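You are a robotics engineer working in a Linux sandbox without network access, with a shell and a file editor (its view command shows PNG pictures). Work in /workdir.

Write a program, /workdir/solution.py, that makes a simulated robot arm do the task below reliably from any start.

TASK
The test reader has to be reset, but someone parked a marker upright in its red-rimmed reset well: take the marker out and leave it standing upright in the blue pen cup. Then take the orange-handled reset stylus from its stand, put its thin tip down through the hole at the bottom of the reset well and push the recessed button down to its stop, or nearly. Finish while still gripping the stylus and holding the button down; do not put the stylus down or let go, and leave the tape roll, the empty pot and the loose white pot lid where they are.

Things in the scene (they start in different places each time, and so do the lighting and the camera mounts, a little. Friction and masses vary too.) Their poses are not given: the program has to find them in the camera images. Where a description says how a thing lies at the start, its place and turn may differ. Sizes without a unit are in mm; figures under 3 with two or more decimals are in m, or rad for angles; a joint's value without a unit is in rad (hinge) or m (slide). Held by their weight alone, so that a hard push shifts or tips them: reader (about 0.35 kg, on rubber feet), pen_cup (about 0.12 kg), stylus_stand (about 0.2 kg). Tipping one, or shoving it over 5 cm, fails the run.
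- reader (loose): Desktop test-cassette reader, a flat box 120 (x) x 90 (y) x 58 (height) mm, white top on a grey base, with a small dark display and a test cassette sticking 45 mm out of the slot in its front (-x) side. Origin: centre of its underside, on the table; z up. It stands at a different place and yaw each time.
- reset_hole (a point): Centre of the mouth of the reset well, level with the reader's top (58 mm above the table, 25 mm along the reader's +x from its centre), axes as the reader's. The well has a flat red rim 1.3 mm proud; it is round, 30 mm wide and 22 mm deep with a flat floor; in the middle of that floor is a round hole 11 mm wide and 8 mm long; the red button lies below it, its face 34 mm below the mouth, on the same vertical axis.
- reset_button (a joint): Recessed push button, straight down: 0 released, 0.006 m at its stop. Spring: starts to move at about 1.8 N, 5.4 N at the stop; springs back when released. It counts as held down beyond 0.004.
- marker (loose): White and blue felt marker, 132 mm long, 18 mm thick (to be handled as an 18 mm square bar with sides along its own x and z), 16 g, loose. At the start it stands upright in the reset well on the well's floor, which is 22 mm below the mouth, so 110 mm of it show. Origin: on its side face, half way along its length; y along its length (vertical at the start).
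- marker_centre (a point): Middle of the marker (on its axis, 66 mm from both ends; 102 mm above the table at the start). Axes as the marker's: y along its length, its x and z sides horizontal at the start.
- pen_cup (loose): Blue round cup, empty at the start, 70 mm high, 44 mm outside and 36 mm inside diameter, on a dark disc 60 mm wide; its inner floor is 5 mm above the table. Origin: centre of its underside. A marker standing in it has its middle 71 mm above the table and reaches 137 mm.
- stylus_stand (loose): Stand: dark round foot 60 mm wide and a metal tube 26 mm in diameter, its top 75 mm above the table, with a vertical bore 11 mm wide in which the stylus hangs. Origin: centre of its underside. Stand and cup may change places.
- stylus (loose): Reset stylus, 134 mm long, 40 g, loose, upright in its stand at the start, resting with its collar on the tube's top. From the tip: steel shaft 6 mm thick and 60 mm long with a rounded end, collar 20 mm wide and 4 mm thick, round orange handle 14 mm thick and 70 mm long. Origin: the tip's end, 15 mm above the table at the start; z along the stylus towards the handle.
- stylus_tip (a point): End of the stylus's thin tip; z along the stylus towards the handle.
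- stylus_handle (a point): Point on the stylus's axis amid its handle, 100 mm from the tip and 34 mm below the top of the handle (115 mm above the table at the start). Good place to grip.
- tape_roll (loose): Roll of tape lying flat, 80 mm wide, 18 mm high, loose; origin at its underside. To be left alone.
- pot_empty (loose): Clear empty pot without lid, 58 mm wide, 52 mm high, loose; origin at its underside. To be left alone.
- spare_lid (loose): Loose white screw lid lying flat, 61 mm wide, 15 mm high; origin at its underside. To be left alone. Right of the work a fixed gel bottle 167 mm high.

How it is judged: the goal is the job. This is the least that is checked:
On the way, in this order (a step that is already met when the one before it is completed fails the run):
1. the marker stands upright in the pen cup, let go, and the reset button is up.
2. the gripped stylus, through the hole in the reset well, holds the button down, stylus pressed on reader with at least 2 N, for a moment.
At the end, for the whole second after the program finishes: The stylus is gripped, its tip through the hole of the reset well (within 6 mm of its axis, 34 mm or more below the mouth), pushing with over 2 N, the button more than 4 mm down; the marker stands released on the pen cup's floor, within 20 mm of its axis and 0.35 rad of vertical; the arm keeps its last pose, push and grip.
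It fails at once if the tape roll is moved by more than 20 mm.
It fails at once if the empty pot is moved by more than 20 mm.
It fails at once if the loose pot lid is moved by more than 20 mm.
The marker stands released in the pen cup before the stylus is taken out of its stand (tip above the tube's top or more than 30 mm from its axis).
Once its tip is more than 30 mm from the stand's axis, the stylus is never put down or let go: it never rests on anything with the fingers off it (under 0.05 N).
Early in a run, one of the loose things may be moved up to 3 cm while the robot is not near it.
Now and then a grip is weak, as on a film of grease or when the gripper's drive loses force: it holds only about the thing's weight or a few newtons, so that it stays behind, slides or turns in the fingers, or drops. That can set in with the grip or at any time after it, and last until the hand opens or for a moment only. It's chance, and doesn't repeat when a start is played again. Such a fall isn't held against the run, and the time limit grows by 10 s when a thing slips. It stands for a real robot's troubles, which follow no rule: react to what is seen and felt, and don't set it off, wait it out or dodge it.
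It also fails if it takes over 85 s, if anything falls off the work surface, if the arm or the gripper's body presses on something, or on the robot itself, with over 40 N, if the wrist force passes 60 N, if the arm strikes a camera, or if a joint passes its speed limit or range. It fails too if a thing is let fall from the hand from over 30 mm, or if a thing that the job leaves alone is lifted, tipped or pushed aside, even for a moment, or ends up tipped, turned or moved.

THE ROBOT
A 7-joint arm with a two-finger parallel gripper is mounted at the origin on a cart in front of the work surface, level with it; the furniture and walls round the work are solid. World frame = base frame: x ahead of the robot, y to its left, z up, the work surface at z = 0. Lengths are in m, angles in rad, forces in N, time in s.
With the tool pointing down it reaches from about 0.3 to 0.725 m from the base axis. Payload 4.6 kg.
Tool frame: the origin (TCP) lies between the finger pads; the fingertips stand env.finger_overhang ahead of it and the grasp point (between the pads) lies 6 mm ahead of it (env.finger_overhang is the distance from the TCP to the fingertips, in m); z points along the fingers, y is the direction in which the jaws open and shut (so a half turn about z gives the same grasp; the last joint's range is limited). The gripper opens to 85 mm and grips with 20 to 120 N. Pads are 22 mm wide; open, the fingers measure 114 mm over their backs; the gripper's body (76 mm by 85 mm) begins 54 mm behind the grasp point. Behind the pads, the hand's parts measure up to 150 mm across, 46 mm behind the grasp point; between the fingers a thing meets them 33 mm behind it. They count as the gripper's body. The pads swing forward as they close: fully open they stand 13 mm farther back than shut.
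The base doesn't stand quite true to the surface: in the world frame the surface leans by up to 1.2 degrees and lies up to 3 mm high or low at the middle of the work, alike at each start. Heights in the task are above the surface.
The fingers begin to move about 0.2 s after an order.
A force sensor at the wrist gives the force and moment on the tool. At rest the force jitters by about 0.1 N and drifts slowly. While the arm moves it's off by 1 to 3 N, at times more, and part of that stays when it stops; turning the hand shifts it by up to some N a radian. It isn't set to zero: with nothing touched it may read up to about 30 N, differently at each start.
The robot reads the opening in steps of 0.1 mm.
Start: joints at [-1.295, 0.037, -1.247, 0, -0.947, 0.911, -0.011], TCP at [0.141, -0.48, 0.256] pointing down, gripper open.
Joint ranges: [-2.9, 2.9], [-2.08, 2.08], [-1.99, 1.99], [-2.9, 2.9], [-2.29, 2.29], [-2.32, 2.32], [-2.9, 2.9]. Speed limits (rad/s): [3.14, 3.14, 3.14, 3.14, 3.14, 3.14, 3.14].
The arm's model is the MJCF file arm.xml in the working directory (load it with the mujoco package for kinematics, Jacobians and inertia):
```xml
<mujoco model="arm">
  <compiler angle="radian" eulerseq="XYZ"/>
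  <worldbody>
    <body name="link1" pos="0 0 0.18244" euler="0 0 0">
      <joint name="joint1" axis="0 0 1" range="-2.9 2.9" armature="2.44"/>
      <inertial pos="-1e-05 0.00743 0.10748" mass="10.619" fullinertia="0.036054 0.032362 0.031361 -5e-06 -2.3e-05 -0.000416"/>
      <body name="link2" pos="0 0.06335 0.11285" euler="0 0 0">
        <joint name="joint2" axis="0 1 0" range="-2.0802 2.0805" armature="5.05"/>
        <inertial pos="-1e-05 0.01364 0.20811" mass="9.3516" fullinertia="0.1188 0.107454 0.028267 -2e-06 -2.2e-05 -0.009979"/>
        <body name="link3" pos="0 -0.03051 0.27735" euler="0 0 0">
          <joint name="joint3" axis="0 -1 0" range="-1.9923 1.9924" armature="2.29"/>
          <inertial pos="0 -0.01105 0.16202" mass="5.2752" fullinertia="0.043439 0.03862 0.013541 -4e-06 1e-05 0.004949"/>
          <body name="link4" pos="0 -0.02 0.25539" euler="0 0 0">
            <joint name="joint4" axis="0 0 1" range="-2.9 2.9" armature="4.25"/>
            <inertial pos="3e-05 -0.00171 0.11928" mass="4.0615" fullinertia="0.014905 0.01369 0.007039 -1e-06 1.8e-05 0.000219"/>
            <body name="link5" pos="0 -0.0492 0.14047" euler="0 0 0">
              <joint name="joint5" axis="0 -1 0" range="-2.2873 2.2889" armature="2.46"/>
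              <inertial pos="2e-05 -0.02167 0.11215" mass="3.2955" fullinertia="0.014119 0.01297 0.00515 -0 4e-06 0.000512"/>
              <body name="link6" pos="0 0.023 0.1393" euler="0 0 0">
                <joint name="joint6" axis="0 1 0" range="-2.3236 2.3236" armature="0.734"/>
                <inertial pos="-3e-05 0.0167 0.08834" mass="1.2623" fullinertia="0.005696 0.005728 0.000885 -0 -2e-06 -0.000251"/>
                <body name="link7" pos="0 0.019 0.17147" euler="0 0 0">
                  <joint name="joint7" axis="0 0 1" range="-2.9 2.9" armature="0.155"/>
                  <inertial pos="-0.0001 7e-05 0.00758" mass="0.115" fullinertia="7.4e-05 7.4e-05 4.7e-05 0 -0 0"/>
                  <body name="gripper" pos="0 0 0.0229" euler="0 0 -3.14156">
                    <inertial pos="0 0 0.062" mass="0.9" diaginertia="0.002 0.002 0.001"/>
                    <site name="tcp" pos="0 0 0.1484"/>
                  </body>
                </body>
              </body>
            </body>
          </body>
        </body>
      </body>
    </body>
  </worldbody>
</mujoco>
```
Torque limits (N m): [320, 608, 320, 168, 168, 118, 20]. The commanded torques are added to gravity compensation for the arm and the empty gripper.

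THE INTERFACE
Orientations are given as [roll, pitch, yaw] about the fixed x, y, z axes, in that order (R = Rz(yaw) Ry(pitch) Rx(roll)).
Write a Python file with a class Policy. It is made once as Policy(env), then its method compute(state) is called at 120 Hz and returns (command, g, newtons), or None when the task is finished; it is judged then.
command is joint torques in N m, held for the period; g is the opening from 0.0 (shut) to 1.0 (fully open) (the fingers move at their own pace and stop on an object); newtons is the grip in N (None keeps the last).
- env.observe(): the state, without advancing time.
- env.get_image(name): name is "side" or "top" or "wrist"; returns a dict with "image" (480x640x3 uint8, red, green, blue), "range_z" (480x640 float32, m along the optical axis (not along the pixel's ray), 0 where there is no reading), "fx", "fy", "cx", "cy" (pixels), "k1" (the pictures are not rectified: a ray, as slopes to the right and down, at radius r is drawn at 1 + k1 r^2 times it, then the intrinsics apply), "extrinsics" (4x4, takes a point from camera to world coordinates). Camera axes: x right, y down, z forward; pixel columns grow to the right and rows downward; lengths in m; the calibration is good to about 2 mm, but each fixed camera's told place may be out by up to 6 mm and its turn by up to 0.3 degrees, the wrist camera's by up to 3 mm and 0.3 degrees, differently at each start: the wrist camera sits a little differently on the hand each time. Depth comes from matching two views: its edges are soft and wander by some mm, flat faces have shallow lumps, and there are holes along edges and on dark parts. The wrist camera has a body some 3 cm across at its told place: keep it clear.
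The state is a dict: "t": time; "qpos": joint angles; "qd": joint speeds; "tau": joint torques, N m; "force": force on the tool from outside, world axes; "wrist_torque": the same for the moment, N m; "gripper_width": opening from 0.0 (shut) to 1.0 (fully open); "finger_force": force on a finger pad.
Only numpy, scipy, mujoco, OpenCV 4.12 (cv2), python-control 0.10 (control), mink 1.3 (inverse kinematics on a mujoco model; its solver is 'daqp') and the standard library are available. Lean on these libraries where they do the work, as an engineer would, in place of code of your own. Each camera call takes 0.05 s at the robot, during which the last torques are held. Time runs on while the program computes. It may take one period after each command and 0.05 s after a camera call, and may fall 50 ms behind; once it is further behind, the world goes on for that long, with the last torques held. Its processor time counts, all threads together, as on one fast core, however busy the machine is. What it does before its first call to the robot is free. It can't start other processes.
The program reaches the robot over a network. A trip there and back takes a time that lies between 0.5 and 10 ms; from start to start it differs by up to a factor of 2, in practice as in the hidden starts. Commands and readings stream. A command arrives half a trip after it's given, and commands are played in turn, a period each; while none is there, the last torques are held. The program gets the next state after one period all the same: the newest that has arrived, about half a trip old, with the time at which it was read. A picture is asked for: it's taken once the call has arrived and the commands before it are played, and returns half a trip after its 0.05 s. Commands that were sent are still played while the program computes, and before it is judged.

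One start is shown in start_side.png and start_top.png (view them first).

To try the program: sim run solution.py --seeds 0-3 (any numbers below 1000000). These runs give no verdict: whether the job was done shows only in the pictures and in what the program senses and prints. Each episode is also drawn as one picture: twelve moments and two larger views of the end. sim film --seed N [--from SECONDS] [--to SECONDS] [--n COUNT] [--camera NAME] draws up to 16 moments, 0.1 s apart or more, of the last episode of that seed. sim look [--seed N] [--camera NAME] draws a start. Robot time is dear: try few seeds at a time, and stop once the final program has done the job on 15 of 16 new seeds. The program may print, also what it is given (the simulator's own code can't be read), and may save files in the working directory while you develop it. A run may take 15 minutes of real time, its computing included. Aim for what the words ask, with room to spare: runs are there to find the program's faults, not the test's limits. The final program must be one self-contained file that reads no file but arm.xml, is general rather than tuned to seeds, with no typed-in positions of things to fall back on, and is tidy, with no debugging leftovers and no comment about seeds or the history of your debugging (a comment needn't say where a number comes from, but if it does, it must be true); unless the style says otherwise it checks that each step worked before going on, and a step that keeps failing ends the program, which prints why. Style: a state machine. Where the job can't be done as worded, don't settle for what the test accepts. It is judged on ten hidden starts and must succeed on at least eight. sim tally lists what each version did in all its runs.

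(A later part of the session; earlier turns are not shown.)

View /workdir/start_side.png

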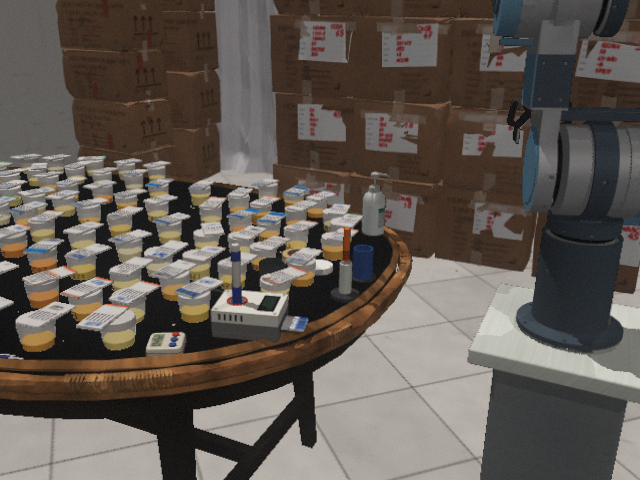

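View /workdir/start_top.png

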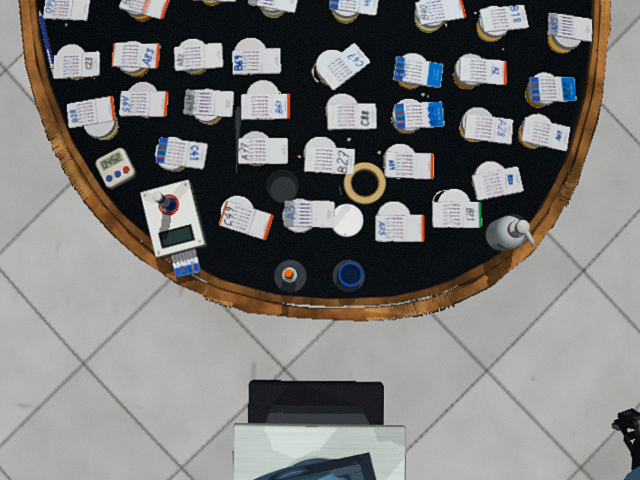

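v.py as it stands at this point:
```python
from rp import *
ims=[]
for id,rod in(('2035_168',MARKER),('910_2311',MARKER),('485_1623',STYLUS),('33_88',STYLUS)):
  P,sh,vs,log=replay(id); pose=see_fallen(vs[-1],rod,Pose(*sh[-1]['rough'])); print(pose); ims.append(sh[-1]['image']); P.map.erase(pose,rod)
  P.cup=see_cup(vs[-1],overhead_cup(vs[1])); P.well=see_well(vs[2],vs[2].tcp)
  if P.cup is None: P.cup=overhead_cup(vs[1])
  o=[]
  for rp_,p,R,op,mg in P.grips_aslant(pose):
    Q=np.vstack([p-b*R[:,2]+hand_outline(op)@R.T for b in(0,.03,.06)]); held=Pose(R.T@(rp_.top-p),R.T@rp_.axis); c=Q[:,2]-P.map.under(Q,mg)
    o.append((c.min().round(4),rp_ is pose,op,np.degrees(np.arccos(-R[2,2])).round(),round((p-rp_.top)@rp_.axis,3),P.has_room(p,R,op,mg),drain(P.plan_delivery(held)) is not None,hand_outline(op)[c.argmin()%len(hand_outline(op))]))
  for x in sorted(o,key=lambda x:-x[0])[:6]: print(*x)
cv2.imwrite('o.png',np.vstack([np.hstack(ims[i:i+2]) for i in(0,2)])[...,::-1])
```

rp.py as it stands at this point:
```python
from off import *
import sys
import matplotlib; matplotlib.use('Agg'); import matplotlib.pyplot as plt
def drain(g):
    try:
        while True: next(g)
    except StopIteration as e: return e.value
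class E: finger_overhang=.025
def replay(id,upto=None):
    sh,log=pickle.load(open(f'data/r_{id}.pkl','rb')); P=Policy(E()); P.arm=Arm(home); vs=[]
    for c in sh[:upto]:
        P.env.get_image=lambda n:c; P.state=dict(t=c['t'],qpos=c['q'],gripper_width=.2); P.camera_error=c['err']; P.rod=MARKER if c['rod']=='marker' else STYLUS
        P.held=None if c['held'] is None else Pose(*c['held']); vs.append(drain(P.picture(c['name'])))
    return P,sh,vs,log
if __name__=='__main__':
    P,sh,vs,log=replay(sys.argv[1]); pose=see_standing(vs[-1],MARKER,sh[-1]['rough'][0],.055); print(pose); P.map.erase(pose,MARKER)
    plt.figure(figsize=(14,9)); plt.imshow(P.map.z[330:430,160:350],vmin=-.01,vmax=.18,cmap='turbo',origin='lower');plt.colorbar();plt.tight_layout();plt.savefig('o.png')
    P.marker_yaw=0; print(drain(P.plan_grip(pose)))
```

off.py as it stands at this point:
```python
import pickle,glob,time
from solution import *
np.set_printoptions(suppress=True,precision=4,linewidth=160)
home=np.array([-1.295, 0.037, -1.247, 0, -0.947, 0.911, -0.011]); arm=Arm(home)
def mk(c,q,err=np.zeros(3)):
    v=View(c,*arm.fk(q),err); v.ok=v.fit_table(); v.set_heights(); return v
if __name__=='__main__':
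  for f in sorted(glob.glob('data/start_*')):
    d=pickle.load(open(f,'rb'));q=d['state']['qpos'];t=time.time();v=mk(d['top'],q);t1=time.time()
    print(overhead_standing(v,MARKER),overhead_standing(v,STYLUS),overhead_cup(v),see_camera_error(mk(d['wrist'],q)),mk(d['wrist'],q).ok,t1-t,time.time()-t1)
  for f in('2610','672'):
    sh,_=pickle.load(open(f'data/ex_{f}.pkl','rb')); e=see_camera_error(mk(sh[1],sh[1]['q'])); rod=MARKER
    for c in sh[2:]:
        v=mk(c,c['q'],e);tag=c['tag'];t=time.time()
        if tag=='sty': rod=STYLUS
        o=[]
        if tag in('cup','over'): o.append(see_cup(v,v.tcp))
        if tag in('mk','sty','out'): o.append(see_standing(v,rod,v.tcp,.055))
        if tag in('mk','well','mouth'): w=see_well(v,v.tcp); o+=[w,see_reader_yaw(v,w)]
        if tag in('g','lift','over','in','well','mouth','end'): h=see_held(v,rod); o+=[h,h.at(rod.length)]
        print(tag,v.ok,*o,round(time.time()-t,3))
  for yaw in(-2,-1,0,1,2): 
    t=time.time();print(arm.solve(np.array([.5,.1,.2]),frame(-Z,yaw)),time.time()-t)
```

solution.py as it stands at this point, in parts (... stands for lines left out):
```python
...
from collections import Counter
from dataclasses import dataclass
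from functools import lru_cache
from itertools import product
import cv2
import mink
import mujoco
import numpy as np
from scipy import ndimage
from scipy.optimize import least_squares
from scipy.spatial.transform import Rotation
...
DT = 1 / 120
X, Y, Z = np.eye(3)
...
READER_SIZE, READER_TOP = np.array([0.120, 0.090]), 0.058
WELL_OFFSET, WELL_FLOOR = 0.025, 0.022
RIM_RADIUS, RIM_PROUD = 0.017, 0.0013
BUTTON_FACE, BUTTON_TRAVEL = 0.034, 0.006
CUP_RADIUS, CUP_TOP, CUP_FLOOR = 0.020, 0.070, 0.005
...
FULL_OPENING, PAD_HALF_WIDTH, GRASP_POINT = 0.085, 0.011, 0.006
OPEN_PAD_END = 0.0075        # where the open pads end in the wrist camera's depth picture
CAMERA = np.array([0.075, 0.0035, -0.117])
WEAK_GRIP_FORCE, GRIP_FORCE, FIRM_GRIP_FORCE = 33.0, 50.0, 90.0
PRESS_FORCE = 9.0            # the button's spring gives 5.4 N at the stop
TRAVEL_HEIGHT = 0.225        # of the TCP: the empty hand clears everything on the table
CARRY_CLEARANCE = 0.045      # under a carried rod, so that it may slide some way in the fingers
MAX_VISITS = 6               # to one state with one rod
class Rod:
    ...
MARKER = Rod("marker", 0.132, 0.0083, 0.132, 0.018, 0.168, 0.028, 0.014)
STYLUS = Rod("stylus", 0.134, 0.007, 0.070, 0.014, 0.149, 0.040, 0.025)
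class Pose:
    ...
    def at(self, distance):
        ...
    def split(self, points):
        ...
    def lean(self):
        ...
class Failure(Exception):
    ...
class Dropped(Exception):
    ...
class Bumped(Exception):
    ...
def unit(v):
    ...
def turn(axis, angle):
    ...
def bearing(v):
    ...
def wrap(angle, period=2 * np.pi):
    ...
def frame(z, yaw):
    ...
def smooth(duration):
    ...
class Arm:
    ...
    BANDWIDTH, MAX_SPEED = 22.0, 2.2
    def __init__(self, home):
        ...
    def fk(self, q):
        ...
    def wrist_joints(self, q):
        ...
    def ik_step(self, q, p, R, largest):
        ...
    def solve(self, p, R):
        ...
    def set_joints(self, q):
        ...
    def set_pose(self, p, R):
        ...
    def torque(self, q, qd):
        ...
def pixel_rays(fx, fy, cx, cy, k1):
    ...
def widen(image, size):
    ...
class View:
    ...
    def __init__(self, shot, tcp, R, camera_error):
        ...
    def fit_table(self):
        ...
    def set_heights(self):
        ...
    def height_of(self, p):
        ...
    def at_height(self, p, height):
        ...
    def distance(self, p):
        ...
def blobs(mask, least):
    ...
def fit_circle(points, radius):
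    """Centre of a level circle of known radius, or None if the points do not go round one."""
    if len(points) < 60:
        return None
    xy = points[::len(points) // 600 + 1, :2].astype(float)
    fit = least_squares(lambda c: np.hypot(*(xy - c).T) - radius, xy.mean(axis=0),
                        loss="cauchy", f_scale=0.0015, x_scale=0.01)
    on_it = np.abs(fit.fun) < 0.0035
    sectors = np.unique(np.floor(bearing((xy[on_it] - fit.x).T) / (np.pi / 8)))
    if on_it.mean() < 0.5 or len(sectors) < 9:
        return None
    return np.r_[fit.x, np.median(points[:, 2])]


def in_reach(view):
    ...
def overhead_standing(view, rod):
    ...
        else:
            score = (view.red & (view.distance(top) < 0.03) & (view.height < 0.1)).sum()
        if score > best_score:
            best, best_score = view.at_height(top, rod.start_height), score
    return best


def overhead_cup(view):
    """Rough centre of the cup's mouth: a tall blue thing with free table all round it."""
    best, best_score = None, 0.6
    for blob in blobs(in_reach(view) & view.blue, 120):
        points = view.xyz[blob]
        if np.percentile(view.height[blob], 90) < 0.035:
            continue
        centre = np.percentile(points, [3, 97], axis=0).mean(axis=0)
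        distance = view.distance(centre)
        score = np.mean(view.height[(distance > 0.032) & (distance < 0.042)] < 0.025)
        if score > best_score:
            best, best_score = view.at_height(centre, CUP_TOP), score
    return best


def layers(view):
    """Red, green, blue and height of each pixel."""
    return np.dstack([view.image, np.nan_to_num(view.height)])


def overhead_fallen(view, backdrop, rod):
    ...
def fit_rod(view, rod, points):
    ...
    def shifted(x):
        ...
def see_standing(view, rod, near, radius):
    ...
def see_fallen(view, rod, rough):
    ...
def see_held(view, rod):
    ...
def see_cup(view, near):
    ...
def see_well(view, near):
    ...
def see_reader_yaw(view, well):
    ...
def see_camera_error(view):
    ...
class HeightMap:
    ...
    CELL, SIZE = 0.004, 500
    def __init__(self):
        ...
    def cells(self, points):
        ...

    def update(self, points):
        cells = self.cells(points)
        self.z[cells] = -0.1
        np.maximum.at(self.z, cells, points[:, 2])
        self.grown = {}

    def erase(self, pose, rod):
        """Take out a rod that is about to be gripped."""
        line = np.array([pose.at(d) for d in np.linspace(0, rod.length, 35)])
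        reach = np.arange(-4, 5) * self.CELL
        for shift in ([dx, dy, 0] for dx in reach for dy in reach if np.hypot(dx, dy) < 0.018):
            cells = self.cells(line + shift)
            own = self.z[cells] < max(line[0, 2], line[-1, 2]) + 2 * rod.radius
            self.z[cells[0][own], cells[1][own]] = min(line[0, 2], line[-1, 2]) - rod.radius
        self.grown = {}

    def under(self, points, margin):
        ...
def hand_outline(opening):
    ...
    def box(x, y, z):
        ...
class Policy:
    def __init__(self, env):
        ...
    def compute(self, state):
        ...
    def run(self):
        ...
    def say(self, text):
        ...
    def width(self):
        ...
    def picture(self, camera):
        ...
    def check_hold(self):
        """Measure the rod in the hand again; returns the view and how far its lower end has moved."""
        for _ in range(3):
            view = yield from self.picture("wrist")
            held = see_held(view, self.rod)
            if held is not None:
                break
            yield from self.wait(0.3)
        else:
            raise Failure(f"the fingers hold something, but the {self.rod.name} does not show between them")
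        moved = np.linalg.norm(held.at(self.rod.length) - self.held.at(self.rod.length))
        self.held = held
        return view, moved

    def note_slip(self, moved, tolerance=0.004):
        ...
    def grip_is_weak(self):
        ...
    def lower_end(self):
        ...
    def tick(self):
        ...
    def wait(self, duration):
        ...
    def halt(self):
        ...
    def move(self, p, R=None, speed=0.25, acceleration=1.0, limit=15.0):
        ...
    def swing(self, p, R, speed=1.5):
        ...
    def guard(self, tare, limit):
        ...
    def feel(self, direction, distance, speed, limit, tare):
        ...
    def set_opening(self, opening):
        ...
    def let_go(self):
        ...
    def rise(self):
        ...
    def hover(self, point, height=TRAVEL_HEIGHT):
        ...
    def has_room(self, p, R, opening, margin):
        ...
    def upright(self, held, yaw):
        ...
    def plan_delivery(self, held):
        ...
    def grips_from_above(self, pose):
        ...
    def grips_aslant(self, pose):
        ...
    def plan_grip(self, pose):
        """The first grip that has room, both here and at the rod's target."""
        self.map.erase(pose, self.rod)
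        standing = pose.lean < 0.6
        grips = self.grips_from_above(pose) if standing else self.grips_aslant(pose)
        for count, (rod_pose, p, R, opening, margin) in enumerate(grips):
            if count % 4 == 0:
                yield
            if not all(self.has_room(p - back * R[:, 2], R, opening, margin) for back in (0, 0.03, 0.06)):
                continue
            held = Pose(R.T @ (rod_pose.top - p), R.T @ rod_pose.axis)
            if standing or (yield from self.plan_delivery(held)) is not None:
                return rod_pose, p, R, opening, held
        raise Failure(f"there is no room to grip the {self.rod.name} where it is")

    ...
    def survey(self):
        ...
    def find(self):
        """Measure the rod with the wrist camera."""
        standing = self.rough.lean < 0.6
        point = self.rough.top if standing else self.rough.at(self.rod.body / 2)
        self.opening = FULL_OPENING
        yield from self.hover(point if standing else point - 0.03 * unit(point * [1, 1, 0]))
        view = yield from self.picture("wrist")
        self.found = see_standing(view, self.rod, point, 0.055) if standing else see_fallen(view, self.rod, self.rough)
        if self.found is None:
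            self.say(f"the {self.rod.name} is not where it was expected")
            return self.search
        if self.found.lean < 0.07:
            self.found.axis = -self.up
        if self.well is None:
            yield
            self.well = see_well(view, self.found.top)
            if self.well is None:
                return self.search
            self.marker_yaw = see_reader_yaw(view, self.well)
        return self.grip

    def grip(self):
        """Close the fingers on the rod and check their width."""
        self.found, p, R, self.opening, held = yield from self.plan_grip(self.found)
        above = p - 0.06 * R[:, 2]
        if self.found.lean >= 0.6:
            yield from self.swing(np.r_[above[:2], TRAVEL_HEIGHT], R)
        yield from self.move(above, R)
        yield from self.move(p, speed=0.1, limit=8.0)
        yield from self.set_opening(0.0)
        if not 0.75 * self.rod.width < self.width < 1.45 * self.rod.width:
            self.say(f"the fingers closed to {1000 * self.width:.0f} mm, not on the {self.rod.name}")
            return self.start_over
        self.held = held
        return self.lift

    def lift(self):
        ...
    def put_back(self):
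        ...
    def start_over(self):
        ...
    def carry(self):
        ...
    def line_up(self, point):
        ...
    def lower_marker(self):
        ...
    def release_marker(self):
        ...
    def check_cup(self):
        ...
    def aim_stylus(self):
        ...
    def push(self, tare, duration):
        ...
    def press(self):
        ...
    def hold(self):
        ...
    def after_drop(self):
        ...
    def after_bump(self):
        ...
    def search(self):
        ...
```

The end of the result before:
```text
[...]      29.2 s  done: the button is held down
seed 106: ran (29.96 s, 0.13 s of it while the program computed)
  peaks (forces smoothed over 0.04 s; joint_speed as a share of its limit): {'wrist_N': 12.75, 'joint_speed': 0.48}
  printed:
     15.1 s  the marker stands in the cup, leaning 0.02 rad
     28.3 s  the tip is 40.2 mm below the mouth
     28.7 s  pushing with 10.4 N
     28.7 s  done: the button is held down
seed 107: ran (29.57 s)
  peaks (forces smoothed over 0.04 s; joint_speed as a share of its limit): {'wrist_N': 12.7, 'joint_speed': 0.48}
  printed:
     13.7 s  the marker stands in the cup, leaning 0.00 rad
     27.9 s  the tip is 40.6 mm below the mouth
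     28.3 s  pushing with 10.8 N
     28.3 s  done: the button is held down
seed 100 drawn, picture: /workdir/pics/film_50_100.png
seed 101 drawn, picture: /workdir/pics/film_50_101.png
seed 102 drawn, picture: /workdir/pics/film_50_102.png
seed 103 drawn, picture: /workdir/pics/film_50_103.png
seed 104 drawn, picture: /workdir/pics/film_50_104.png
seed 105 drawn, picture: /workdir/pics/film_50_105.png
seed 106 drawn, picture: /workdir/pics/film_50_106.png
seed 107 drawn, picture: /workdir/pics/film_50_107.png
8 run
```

```bash
cd /workdir; sim run solution.py --seeds 108-115 | grep -v drawn; python - <<'E'
import cv2,glob,numpy as np
for k,r in enumerate((range(100,108),range(108,116))):
    t=[]
    for s in r:
        im=cv2.imread(glob.glob(f'pics/film_*_{s}.png')[0])
        a=np.hstack([im[850:1070,210:390],im[800:1020,660:1160], cv2.resize(im[540:650,970:1110],(280,220))]); cv2.putText(a,str(s),(2,16),0,.6,(0,255,255),2); t.append(a)
    cv2.imwrite(f'end{k}.png',np.vstack([np.hstack(t[i:i+2]) for i in range(0,8,2)]))
E
```

View /workdir/end0.png

View /workdir/end1.png

```text
seed 108: ran (28.9 s)
  peaks (forces smoothed over 0.04 s; joint_speed as a share of its limit): {'wrist_N': 12.95, 'joint_speed': 0.48}
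  printed:
     14.2 s  the marker stands in the cup, leaning 0.03 rad
     27.2 s  the tip is 40.0 mm below the mouth
     27.6 s  pushing with 10.0 N
     27.6 s  done: the button is held down
seed 109: ran (4.13 s, 0.07 s of it while the program computed)
  peaks (forces smoothed over 0.04 s; joint_speed as a share of its limit): {'wrist_N': 1.31, 'joint_speed': 0.48}
  printed:
      2.8 s  giving up: there is no room to grip the marker where it is
seed 110: ran (36.78 s)
  peaks (forces smoothed over 0.04 s; joint_speed as a share of its limit): {'wrist_N': 12.22, 'joint_speed': 0.48}
  printed:
      5.8 s  the pads press with only 23 N
     21.9 s  the marker stands in the cup, leaning 0.02 rad
     35.1 s  the tip is 40.1 mm below the mouth
     35.5 s  pushing with 9.2 N
     35.5 s  done: the button is held down
seed 111: ran (29.22 s)
  peaks (forces smoothed over 0.04 s; joint_speed as a share of its limit): {'wrist_N': 12.53, 'joint_speed': 0.48}
  printed:
     13.6 s  the marker stands in the cup, leaning 0.02 rad
     27.5 s  the tip is 40.0 mm below the mouth
     27.9 s  pushing with 10.6 N
     27.9 s  done: the button is held down
seed 112: ran (30.27 s, 0.12 s of it while the program computed)
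  peaks (forces smoothed over 0.04 s; joint_speed as a share of its limit): {'wrist_N': 13.04, 'joint_speed': 0.52}
  printed:
     14.1 s  the marker stands in the cup, leaning 0.01 rad
     28.6 s  the tip is 40.6 mm below the mouth
     29.0 s  pushing with 10.5 N
     29.0 s  done: the button is held down
seed 113: ran (28.98 s)
  peaks (forces smoothed over 0.04 s; joint_speed as a share of its limit): {'wrist_N': 10.86, 'joint_speed': 0.48}
  printed:
     14.4 s  the marker stands in the cup, leaning 0.01 rad
     27.3 s  the tip is 40.1 mm below the mouth
     27.7 s  pushing with 10.0 N
     27.7 s  done: the button is held down
seed 114: ran (31.09 s, 0.11 s of it while the program computed)
  peaks (forces smoothed over 0.04 s; joint_speed as a share of its limit): {'wrist_N': 12.92, 'joint_speed': 0.48}
  printed:
     16.2 s  the marker stands in the cup, leaning 0.01 rad
     29.4 s  the tip is 40.1 mm below the mouth
     29.8 s  pushing with 10.3 N
     29.8 s  done: the button is held down
seed 115: ran (30.8 s)
  peaks (forces smoothed over 0.04 s; joint_speed as a share of its limit): {'wrist_N': 12.66, 'joint_speed': 0.48}
  printed:
     14.1 s  the marker stands in the cup, leaning 0.00 rad
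     29.1 s  the tip is 40.7 mm below the mouth
     29.5 s  pushing with 10.4 N
     29.5 s  done: the button is held down
8 run
```

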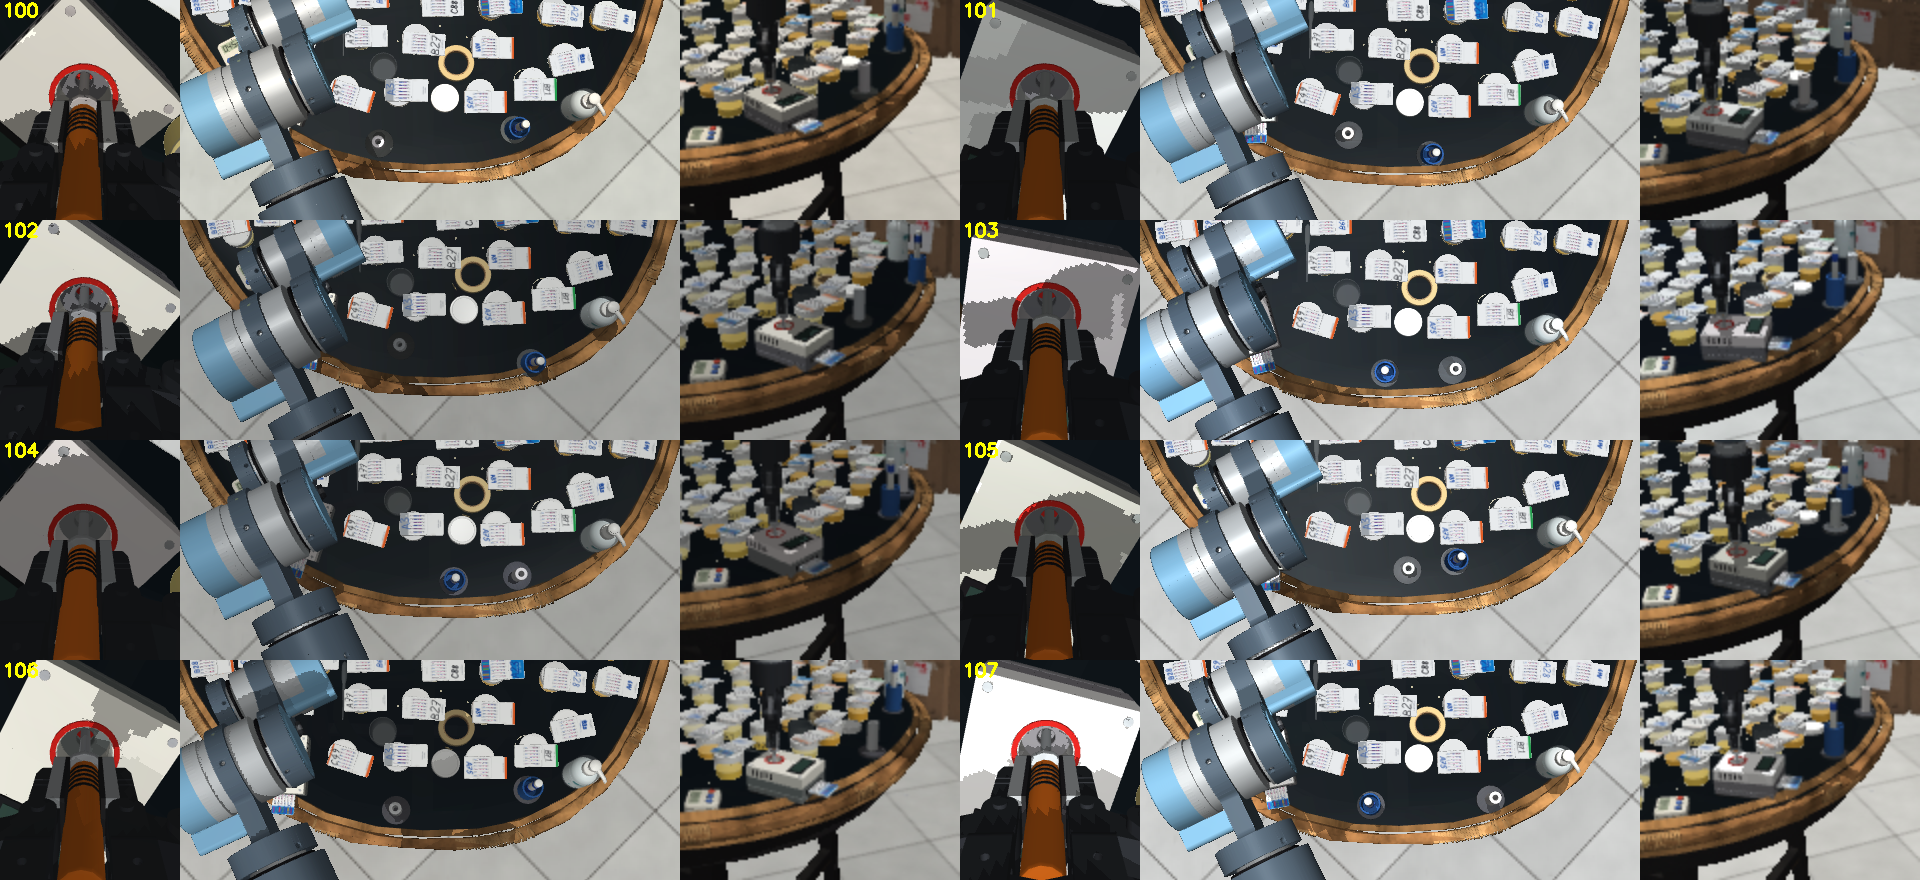

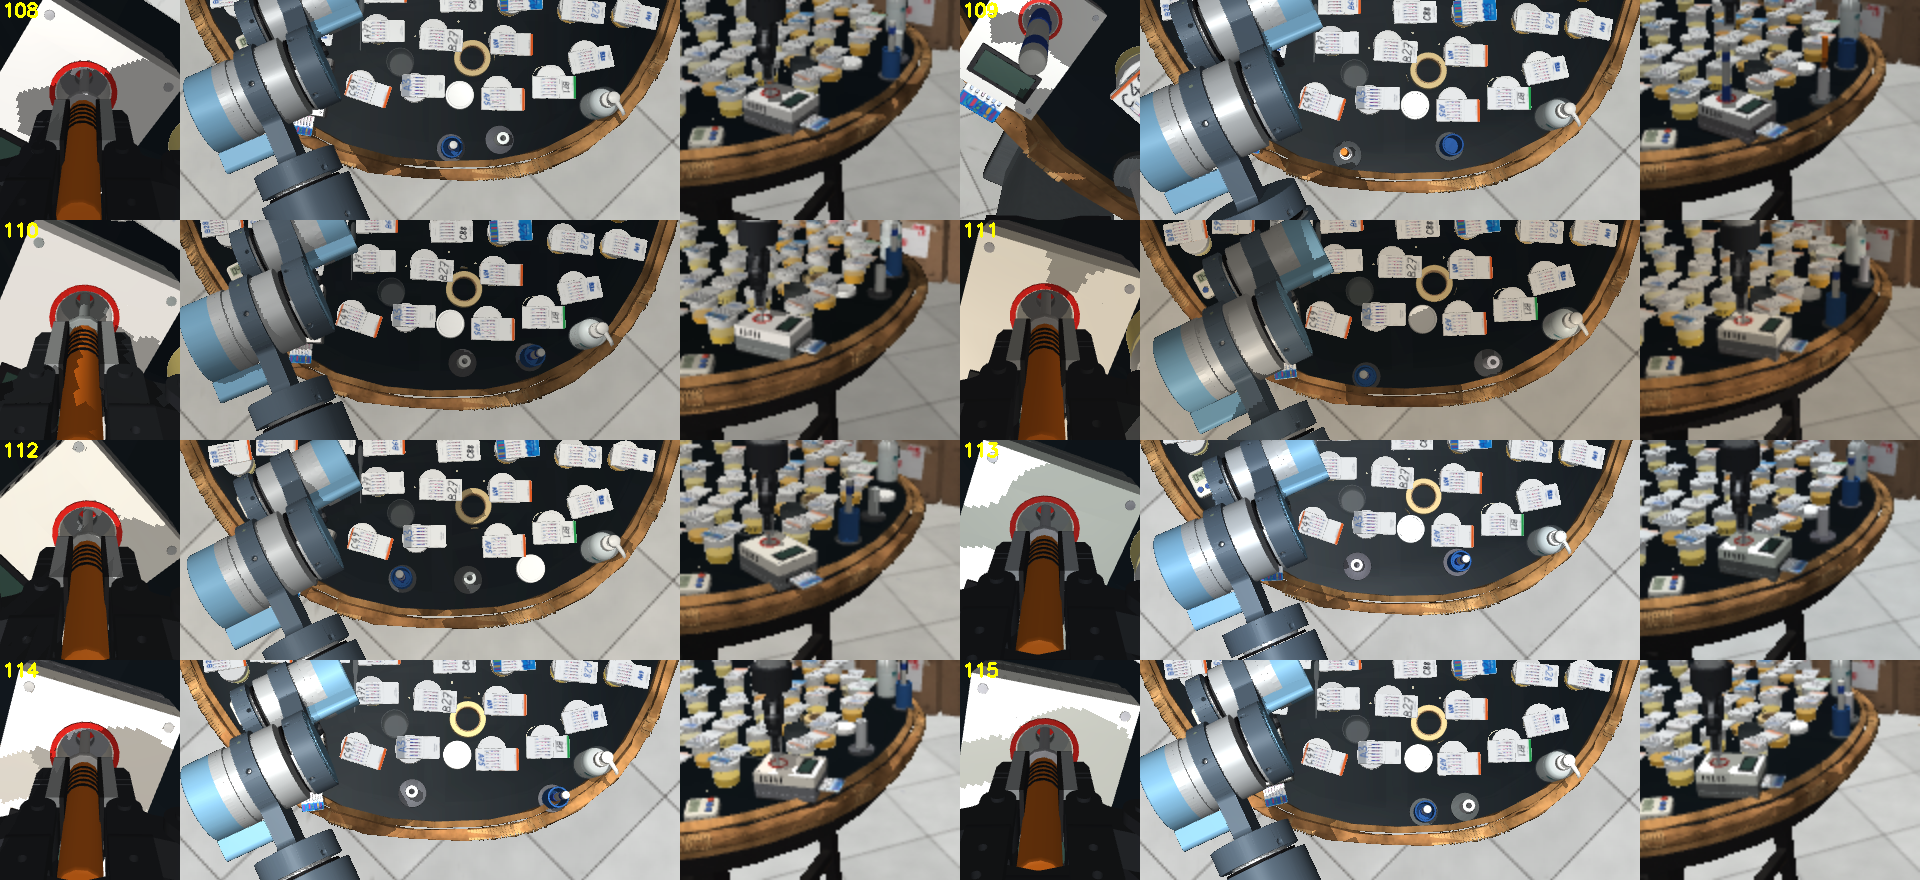

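```bash
cd /workdir; cat solution.py dbg_tail.py > dbg.py; sim run dbg.py --seeds 109; sim film --seed 112 --from 0 --to 30 --n 3 --camera top | tee f.txt; cp $(cut -d' ' -f2 f.txt) o2.png; f=$(ls data/r_* | sed 's/.*r_//;s/.pkl//'); python rp.py $f 2>&1 | tail -3
```

View /workdir/o.png

View /workdir/o2.png

```text
seed 109: ran (4.07 s)
  peaks (forces smoothed over 0.04 s; joint_speed as a share of its limit): {'wrist_N': 1.32, 'joint_speed': 0.48}
  printed:
    id 960_618
      2.8 s  giving up: there is no room to grip the marker where it is
    survey@0.0 find@0.4 grip@2.8
seed 109 drawn, picture: /workdir/pics/film_59_109.png
1 run
picture: /workdir/pics/part_5_112.png
  File "/workdir/solution.py", line 832, in plan_grip
    raise Failure(f"there is no room to grip the {self.rod.name} where it is")
solution.Failure: there is no room to grip the marker where it is
```

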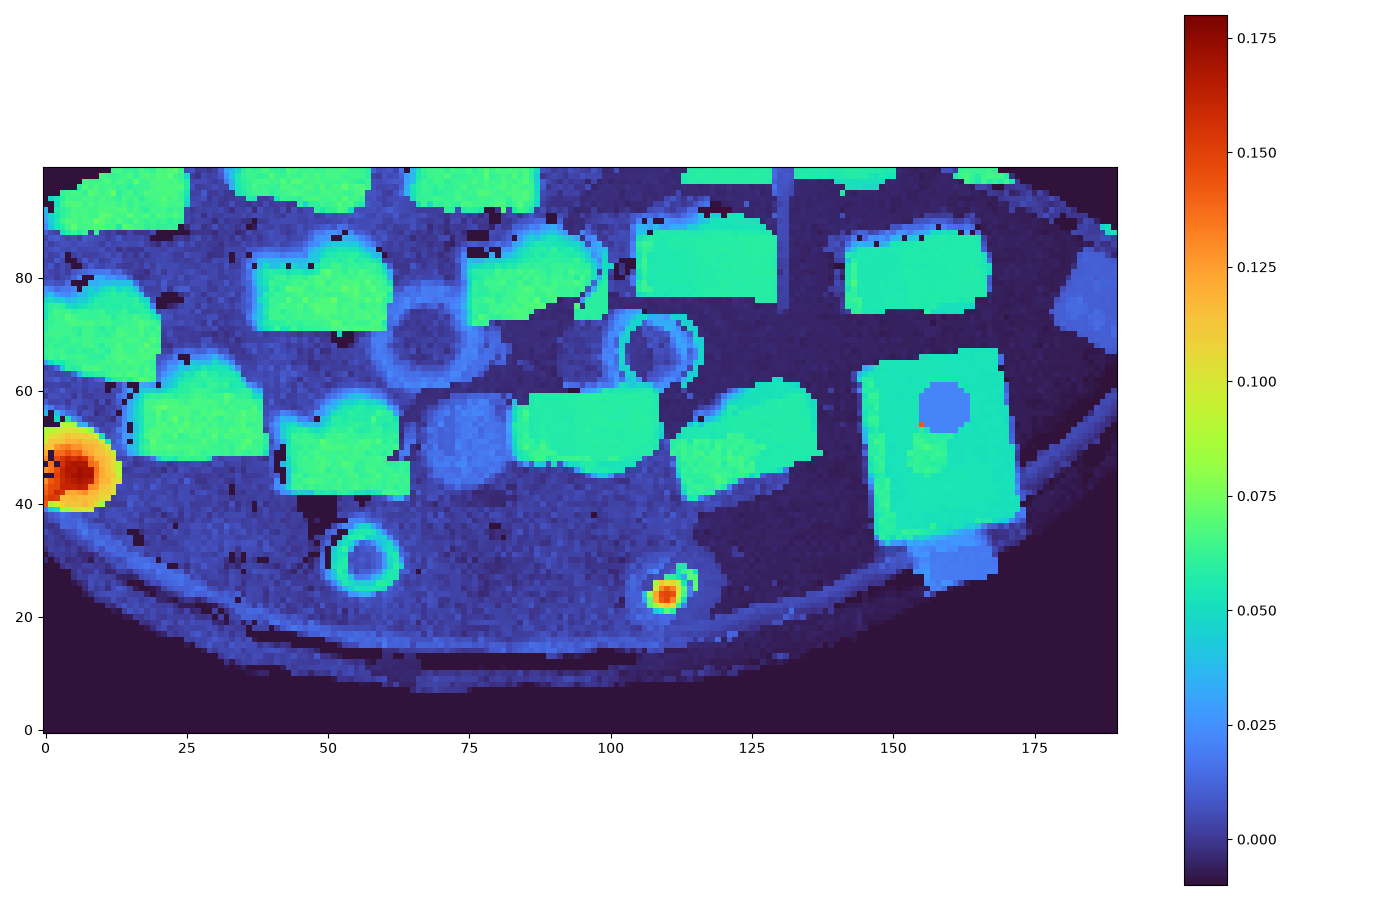

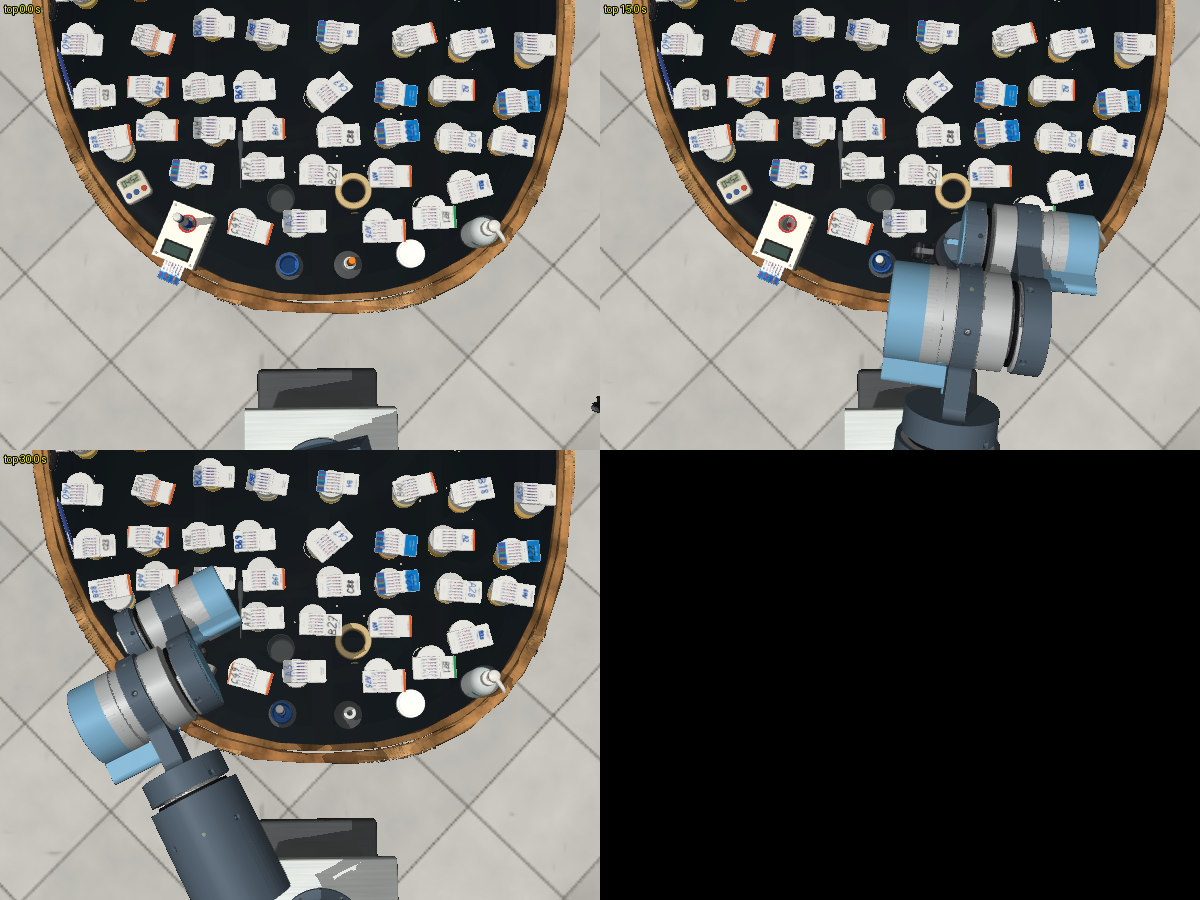

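```bash
cd /workdir; python - <<'E'
s=open('solution.py').read()
def rep(a,b):
    global s
    assert s.count(a)==1,a
    s=s.replace(a,b)
rep('''    def erase(self, pose, rod):''','''    def cap(self, point, radius, z):
        """Forget what stands higher than z round a point."""
        x, y = (np.indices(self.z.shape) - self.SIZE // 2) * self.CELL
        self.z[(np.hypot(x - point[0], y - point[1]) < radius) & (self.z > z)] = z
        self.grown = {}

    def erase(self, pose, rod):''')
rep('''        view = yield from self.picture("wrist")
        self.found = see_standing''','''        if standing:
            # The overhead camera draws the rod blurred and off its place; the wrist picture replaces that.
            self.map.cap(point, 0.04, CUP_TOP)
        view = yield from self.picture("wrist")
        self.found = see_standing''')
rep('''        raise Failure(f"there is no room to grip the {self.rod.name} where it is")
''','''        return None
''')
rep("both here and at the rod's target.","both here and at the rod's target, or None.")
rep('''        self.found, p, R, self.opening, held = yield from self.plan_grip(self.found)
''','''        plan = yield from self.plan_grip(self.found)
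        if plan is None:
            self.say(f"there is no room to grip the {self.rod.name} where it is")
            return self.search
        self.found, p, R, self.opening, held = plan
''')
open('solution.py','w').write(s)
E
sim run solution.py --seeds 109 | grep -v drawn; sim run solution.py --seeds 200-207 | grep -v drawn
```

```text
seed 109: ran (29.57 s, 0.08 s of it while the program computed)
  peaks (forces smoothed over 0.04 s; joint_speed as a share of its limit): {'wrist_N': 11.61, 'joint_speed': 0.49}
  printed:
     14.8 s  the marker stands in the cup, leaning 0.02 rad
     27.9 s  the tip is 40.5 mm below the mouth
     28.3 s  pushing with 10.3 N
     28.3 s  done: the button is held down
1 run
seed 200: ran (36.83 s)
  peaks (forces smoothed over 0.04 s; joint_speed as a share of its limit): {'wrist_N': 13.21, 'joint_speed': 0.51}
  printed:
     15.7 s  the marker stands in the cup, leaning 0.03 rad
     19.8 s  the pads press with only 7 N
     35.1 s  the tip is 40.2 mm below the mouth
     35.5 s  pushing with 10.1 N
     35.5 s  done: the button is held down
seed 201: ran (29.87 s)
  peaks (forces smoothed over 0.04 s; joint_speed as a share of its limit): {'wrist_N': 12.9, 'joint_speed': 0.48}
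  printed:
     14.9 s  the marker stands in the cup, leaning 0.03 rad
     28.2 s  the tip is 40.7 mm below the mouth
     28.6 s  pushing with 10.5 N
     28.6 s  done: the button is held down
seed 202: ran (34.36 s)
  peaks (forces smoothed over 0.04 s; joint_speed as a share of its limit): {'wrist_N': 13.04, 'joint_speed': 0.48}
  printed:
     14.3 s  the marker stands in the cup, leaning 0.01 rad
     18.6 s  the stylus has slid 25 mm in the fingers
     32.7 s  the tip is 40.6 mm below the mouth
     33.1 s  pushing with 10.5 N
     33.1 s  done: the button is held down
seed 203: ran (31.0 s)
  peaks (forces smoothed over 0.04 s; joint_speed as a share of its limit): {'wrist_N': 12.55, 'joint_speed': 0.48}
  printed:
     14.0 s  the marker stands in the cup, leaning 0.02 rad
     29.3 s  the tip is 40.3 mm below the mouth
     29.7 s  pushing with 10.5 N
     29.7 s  done: the button is held down
seed 204: ran (30.11 s, 0.11 s of it while the program computed)
  peaks (forces smoothed over 0.04 s; joint_speed as a share of its limit): {'wrist_N': 13.08, 'joint_speed': 0.51}
  printed:
     15.3 s  the marker stands in the cup, leaning 0.01 rad
     28.4 s  the tip is 40.8 mm below the mouth
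     28.8 s  pushing with 10.7 N
     28.8 s  done: the button is held down
seed 205: ran (29.99 s)
  peaks (forces smoothed over 0.04 s; joint_speed as a share of its limit): {'wrist_N': 12.84, 'joint_speed': 0.5}
  printed:
     14.7 s  the marker stands in the cup, leaning 0.02 rad
     28.3 s  the tip is 40.4 mm below the mouth
     28.7 s  pushing with 10.1 N
     28.7 s  done: the button is held down
seed 206: ran (9.31 s, 0.05 s of it while the program computed)
  peaks (forces smoothed over 0.04 s; joint_speed as a share of its limit): {'wrist_N': 5.85, 'joint_speed': 0.48}
  printed:
      8.0 s  giving up: the marker is out of reach
seed 207: ran (35.11 s, 0.11 s of it while the program computed)
  peaks (forces smoothed over 0.04 s; joint_speed as a share of its limit): {'wrist_N': 12.75, 'joint_speed': 0.48}
  printed:
     13.1 s  the marker stands in the cup, leaning 0.02 rad
     17.6 s  the stylus has slid 24 mm in the fingers
     33.4 s  the tip is 40.5 mm below the mouth
     33.8 s  pushing with 10.5 N
     33.8 s  done: the button is held down
8 run
```

```bash
cd /workdir; rm data/r_*; cat solution.py dbg_tail.py > dbg.py; sim run dbg.py --seeds 206; cat > v.py <<'E'
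from rp import *
id=glob.glob('data/r_*')[0][7:-4]
P,sh,vs,log=replay(id); ims=[]
for c,v in zip(sh,vs):
    if c['name']=='top':
        print(c['t'],overhead_cup(v)); im=c['image'].copy(); im2=im.copy(); im2[in_reach(v)&v.blue]=(255,0,255); ims.append(np.hstack([im,im2]))
cv2.imwrite('o.png',np.vstack(ims[:2])[...,::-1])
E
python v.py
```

View /workdir/o.png

```text
seed 206: ran (9.25 s)
  peaks (forces smoothed over 0.04 s; joint_speed as a share of its limit): {'wrist_N': 2.84, 'joint_speed': 0.48}
  printed:
    id 2291_804
      8.0 s  giving up: the marker is out of reach
    survey@0.0 find@0.4 grip@2.7 lift@5.0 carry@7.0
seed 206 drawn, picture: /workdir/pics/film_69_206.png
1 run
Traceback (most recent call last):
  File "/workdir/v.py", line 3, in <module>
    P,sh,vs,log=replay(id); ims=[]
                ~~~~~~^^^^
  File "/workdir/rp.py", line 13, in replay
    P.held=None if c['held'] is None else Pose(*c['held']); vs.append(drain(P.picture(c['name'])))
                                                                      ~~~~~^^^^^^^^^^^^^^^^^^^^^^
  File "/workdir/rp.py", line 6, in drain
    while True: next(g)
                ~~~~^^^
  File "/workdir/solution.py", line 626, in picture
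    yield from self.wait(0.12)
  File "/workdir/solution.py", line 692, in wait
    yield from self.tick()
  File "/workdir/solution.py", line 686, in tick
    if self.held is not None and self.state["finger_force"] < WEAK_GRIP_FORCE:
                                 ~~~~~~~~~~^^^^^^^^^^^^^^^^
KeyError: 'finger_force'
```

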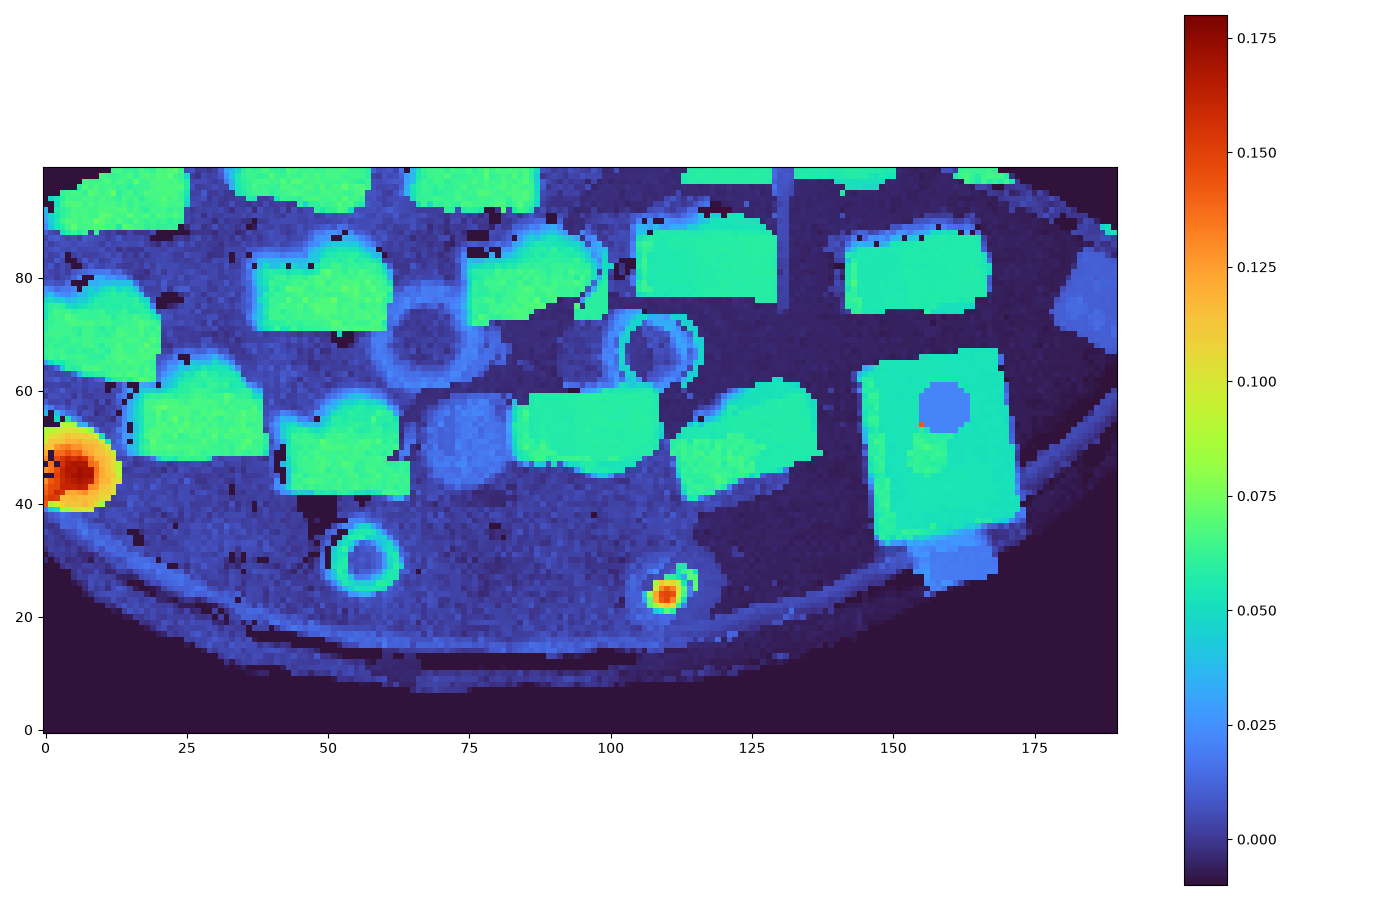

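```bash
cd /workdir; sed -i 's/gripper_width=.2)/gripper_width=.2,finger_force=50)/' rp.py; python v.py
```

View /workdir/o.png

```text
0.3083 [ 0.4564 -0.1626  0.0588]
7.0833 [ 0.7257 -0.2056  0.0585]
```

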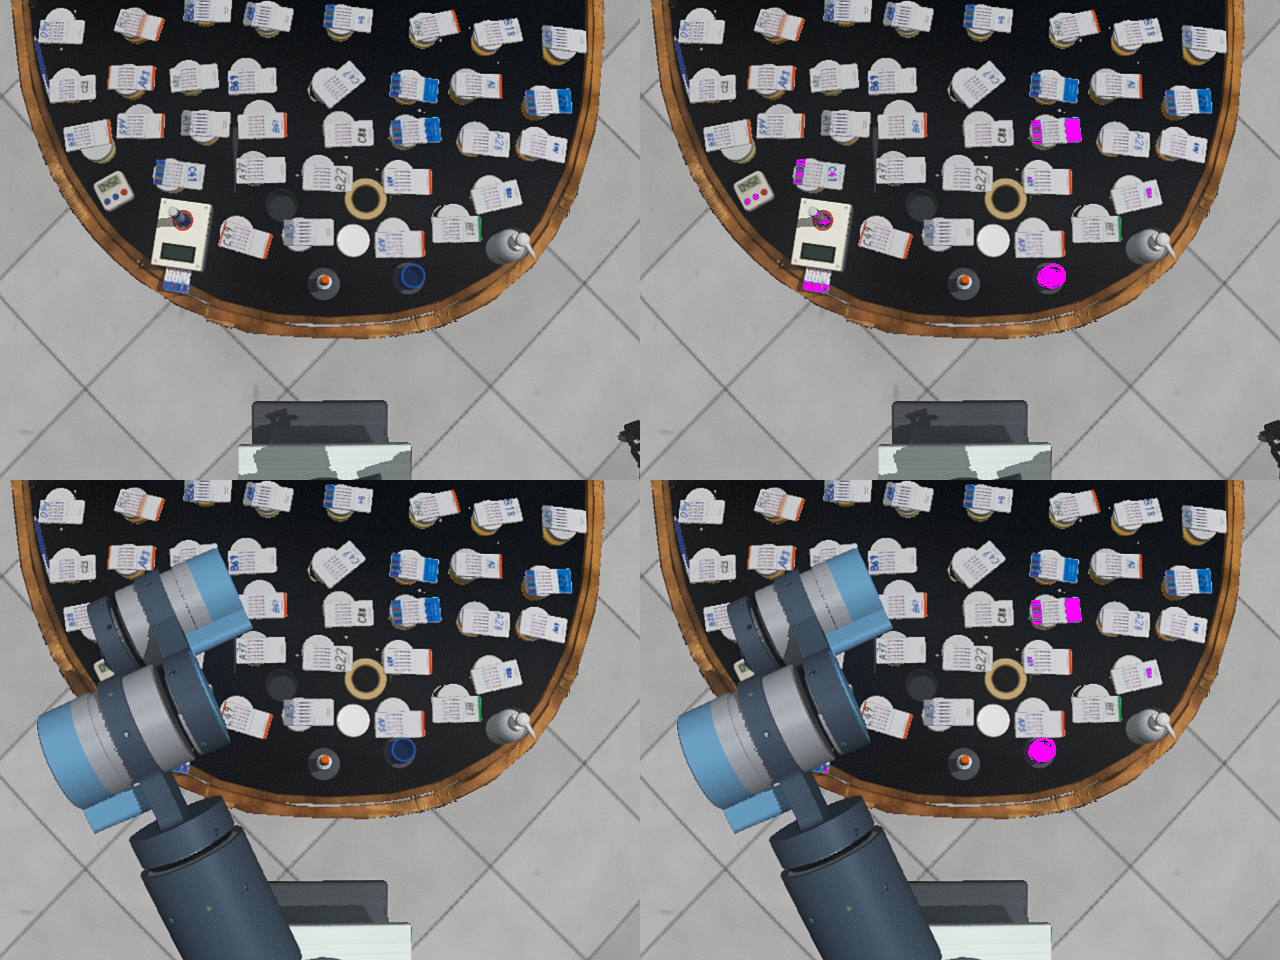

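```bash
cd /workdir; python - <<'E'
s=open('solution.py').read()
a=s.index("def overhead_cup"); b=s.index("def layers")
s=s[:a]+'''def overhead_cup(view):
    """Rough centre of the cup's mouth: the blue thing whose rim stands highest above its middle."""
    best, best_hollow = None, 0.02
    for blob in blobs(in_reach(view) & view.blue, 120):
        points, heights = view.xyz[blob], view.height[blob]
        centre = np.percentile(points, [3, 97], axis=0).mean(axis=0)
        middle = view.height[view.distance(centre) < 0.01]
        if len(middle) < 10 or np.median(middle) > 0.035:
            continue
        hollow = np.percentile(heights, 90) - np.median(middle)
        if hollow > best_hollow:
            best, best_hollow = view.at_height(centre, CUP_TOP), hollow
    return best


'''+s[b:]
open('solution.py','w').write(s)
E
cat > v.py <<'E'
from rp import *
V=[mk(d['top'],d['state']['qpos']) for d in (pickle.load(open(f,'rb')) for f in sorted(glob.glob('data/start_*')))]
V+=[mk(pickle.load(open(f,'rb'))[0][0],home) for f in glob.glob('data/ex_*')]
P,sh,vs,log=replay(glob.glob('data/r_*')[0][7:-4]); V+=[v for c,v in zip(sh,vs) if c['name']=='top']
for v in V:
    o=[]
    for b in blobs(in_reach(v)&v.blue,120):
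        c=np.percentile(v.xyz[b],[3,97],axis=0).mean(0); o.append((len(b[0]),int(1000*np.median(v.height[v.distance(c)<.01])),int(1000*np.percentile(v.height[b],90))))
    print(overhead_cup(v),o)
    for rod in (MARKER,STYLUS): print('    ',overhead_standing(v,rod),end='')
    print([(len(b[0]),int(np.ptp(v.xyz[b][:,:2],axis=0).max()*1000),int(v.orange[b].sum()),int((v.red&(v.distance(np.median(v.xyz[b],0))<.03)&(v.height<.1)).sum())) for b in blobs(in_reach(v)&(v.height>.1),12)])
E
python v.py
```

```text
[ 0.4429 -0.051   0.072 ] [(339, 60, 63), (462, 4, 49)]
     [0.5418 0.2388 0.1687]     [ 0.4492 -0.2084  0.1518][(145, 28, 0, 76), (771, 59, 0, 0), (85, 19, 74, 0)]
[ 0.4645 -0.2588  0.0702] [(350, 59, 62), (317, 7, 58), (161, 22, 25)]
     [0.5397 0.2602 0.1626]     [0.4328 0.0715 0.1457][(105, 26, 0, 83), (743, 57, 0, 0), (58, 13, 43, 0)]
[0.4378 0.0421 0.0671] [(356, 63, 66), (433, 7, 48), (161, 24, 26)]
     [0.5416 0.296  0.1642]     [ 0.4215 -0.0917  0.1466][(132, 21, 0, 97), (844, 62, 1, 0), (72, 14, 66, 0)]
[0.4308 0.0055 0.0577] [(341, 58, 62), (474, 6, 47), (154, 21, 25)]
     [0.5555 0.2529 0.1538]     [ 0.428  -0.1404  0.1376][(153, 27, 0, 89), (787, 65, 0, 0), (70, 17, 45, 0)]
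[ 0.4346 -0.0781  0.0624] [(338, 60, 64), (148, 60, 64), (423, 4, 50)]
     [0.5549 0.2718 0.1575]     [ 0.4498 -0.2013  0.1423][(119, 29, 0, 81), (801, 65, 6, 0), (70, 18, 45, 0)]
[ 0.4428 -0.0508  0.0719] [(330, 59, 63), (133, 60, 63), (482, 5, 51)]
     [0.5436 0.2395 0.1685]     [ 0.451  -0.2073  0.1518][(114, 23, 0, 76), (751, 63, 0, 0), (82, 19, 73, 0)]
[0.4386 0.0409 0.0675] [(347, 61, 65), (461, 7, 47), (164, 23, 27)]
     [0.5405 0.2961 0.1643]     [ 0.4199 -0.0911  0.147 ][(145, 24, 0, 95), (759, 59, 1, 0), (61, 13, 49, 0)]
[ 0.4564 -0.1626  0.0588] [(325, 60, 63), (128, 61, 65), (519, 5, 52)]
     [0.5558 0.2478 0.1532]     [ 0.4441 -0.0011  0.1365][(118, 16, 0, 78), (765, 58, 0, 0), (64, 13, 55, 0)]
[ 0.4666 -0.1453  0.0584] [(332, 60, 64), (131, 59, 63), (510, 5, 54)]
     None     [ 0.4425 -0.0023  0.1364][(748, 63, 0, 0), (55, 14, 42, 0)]
```

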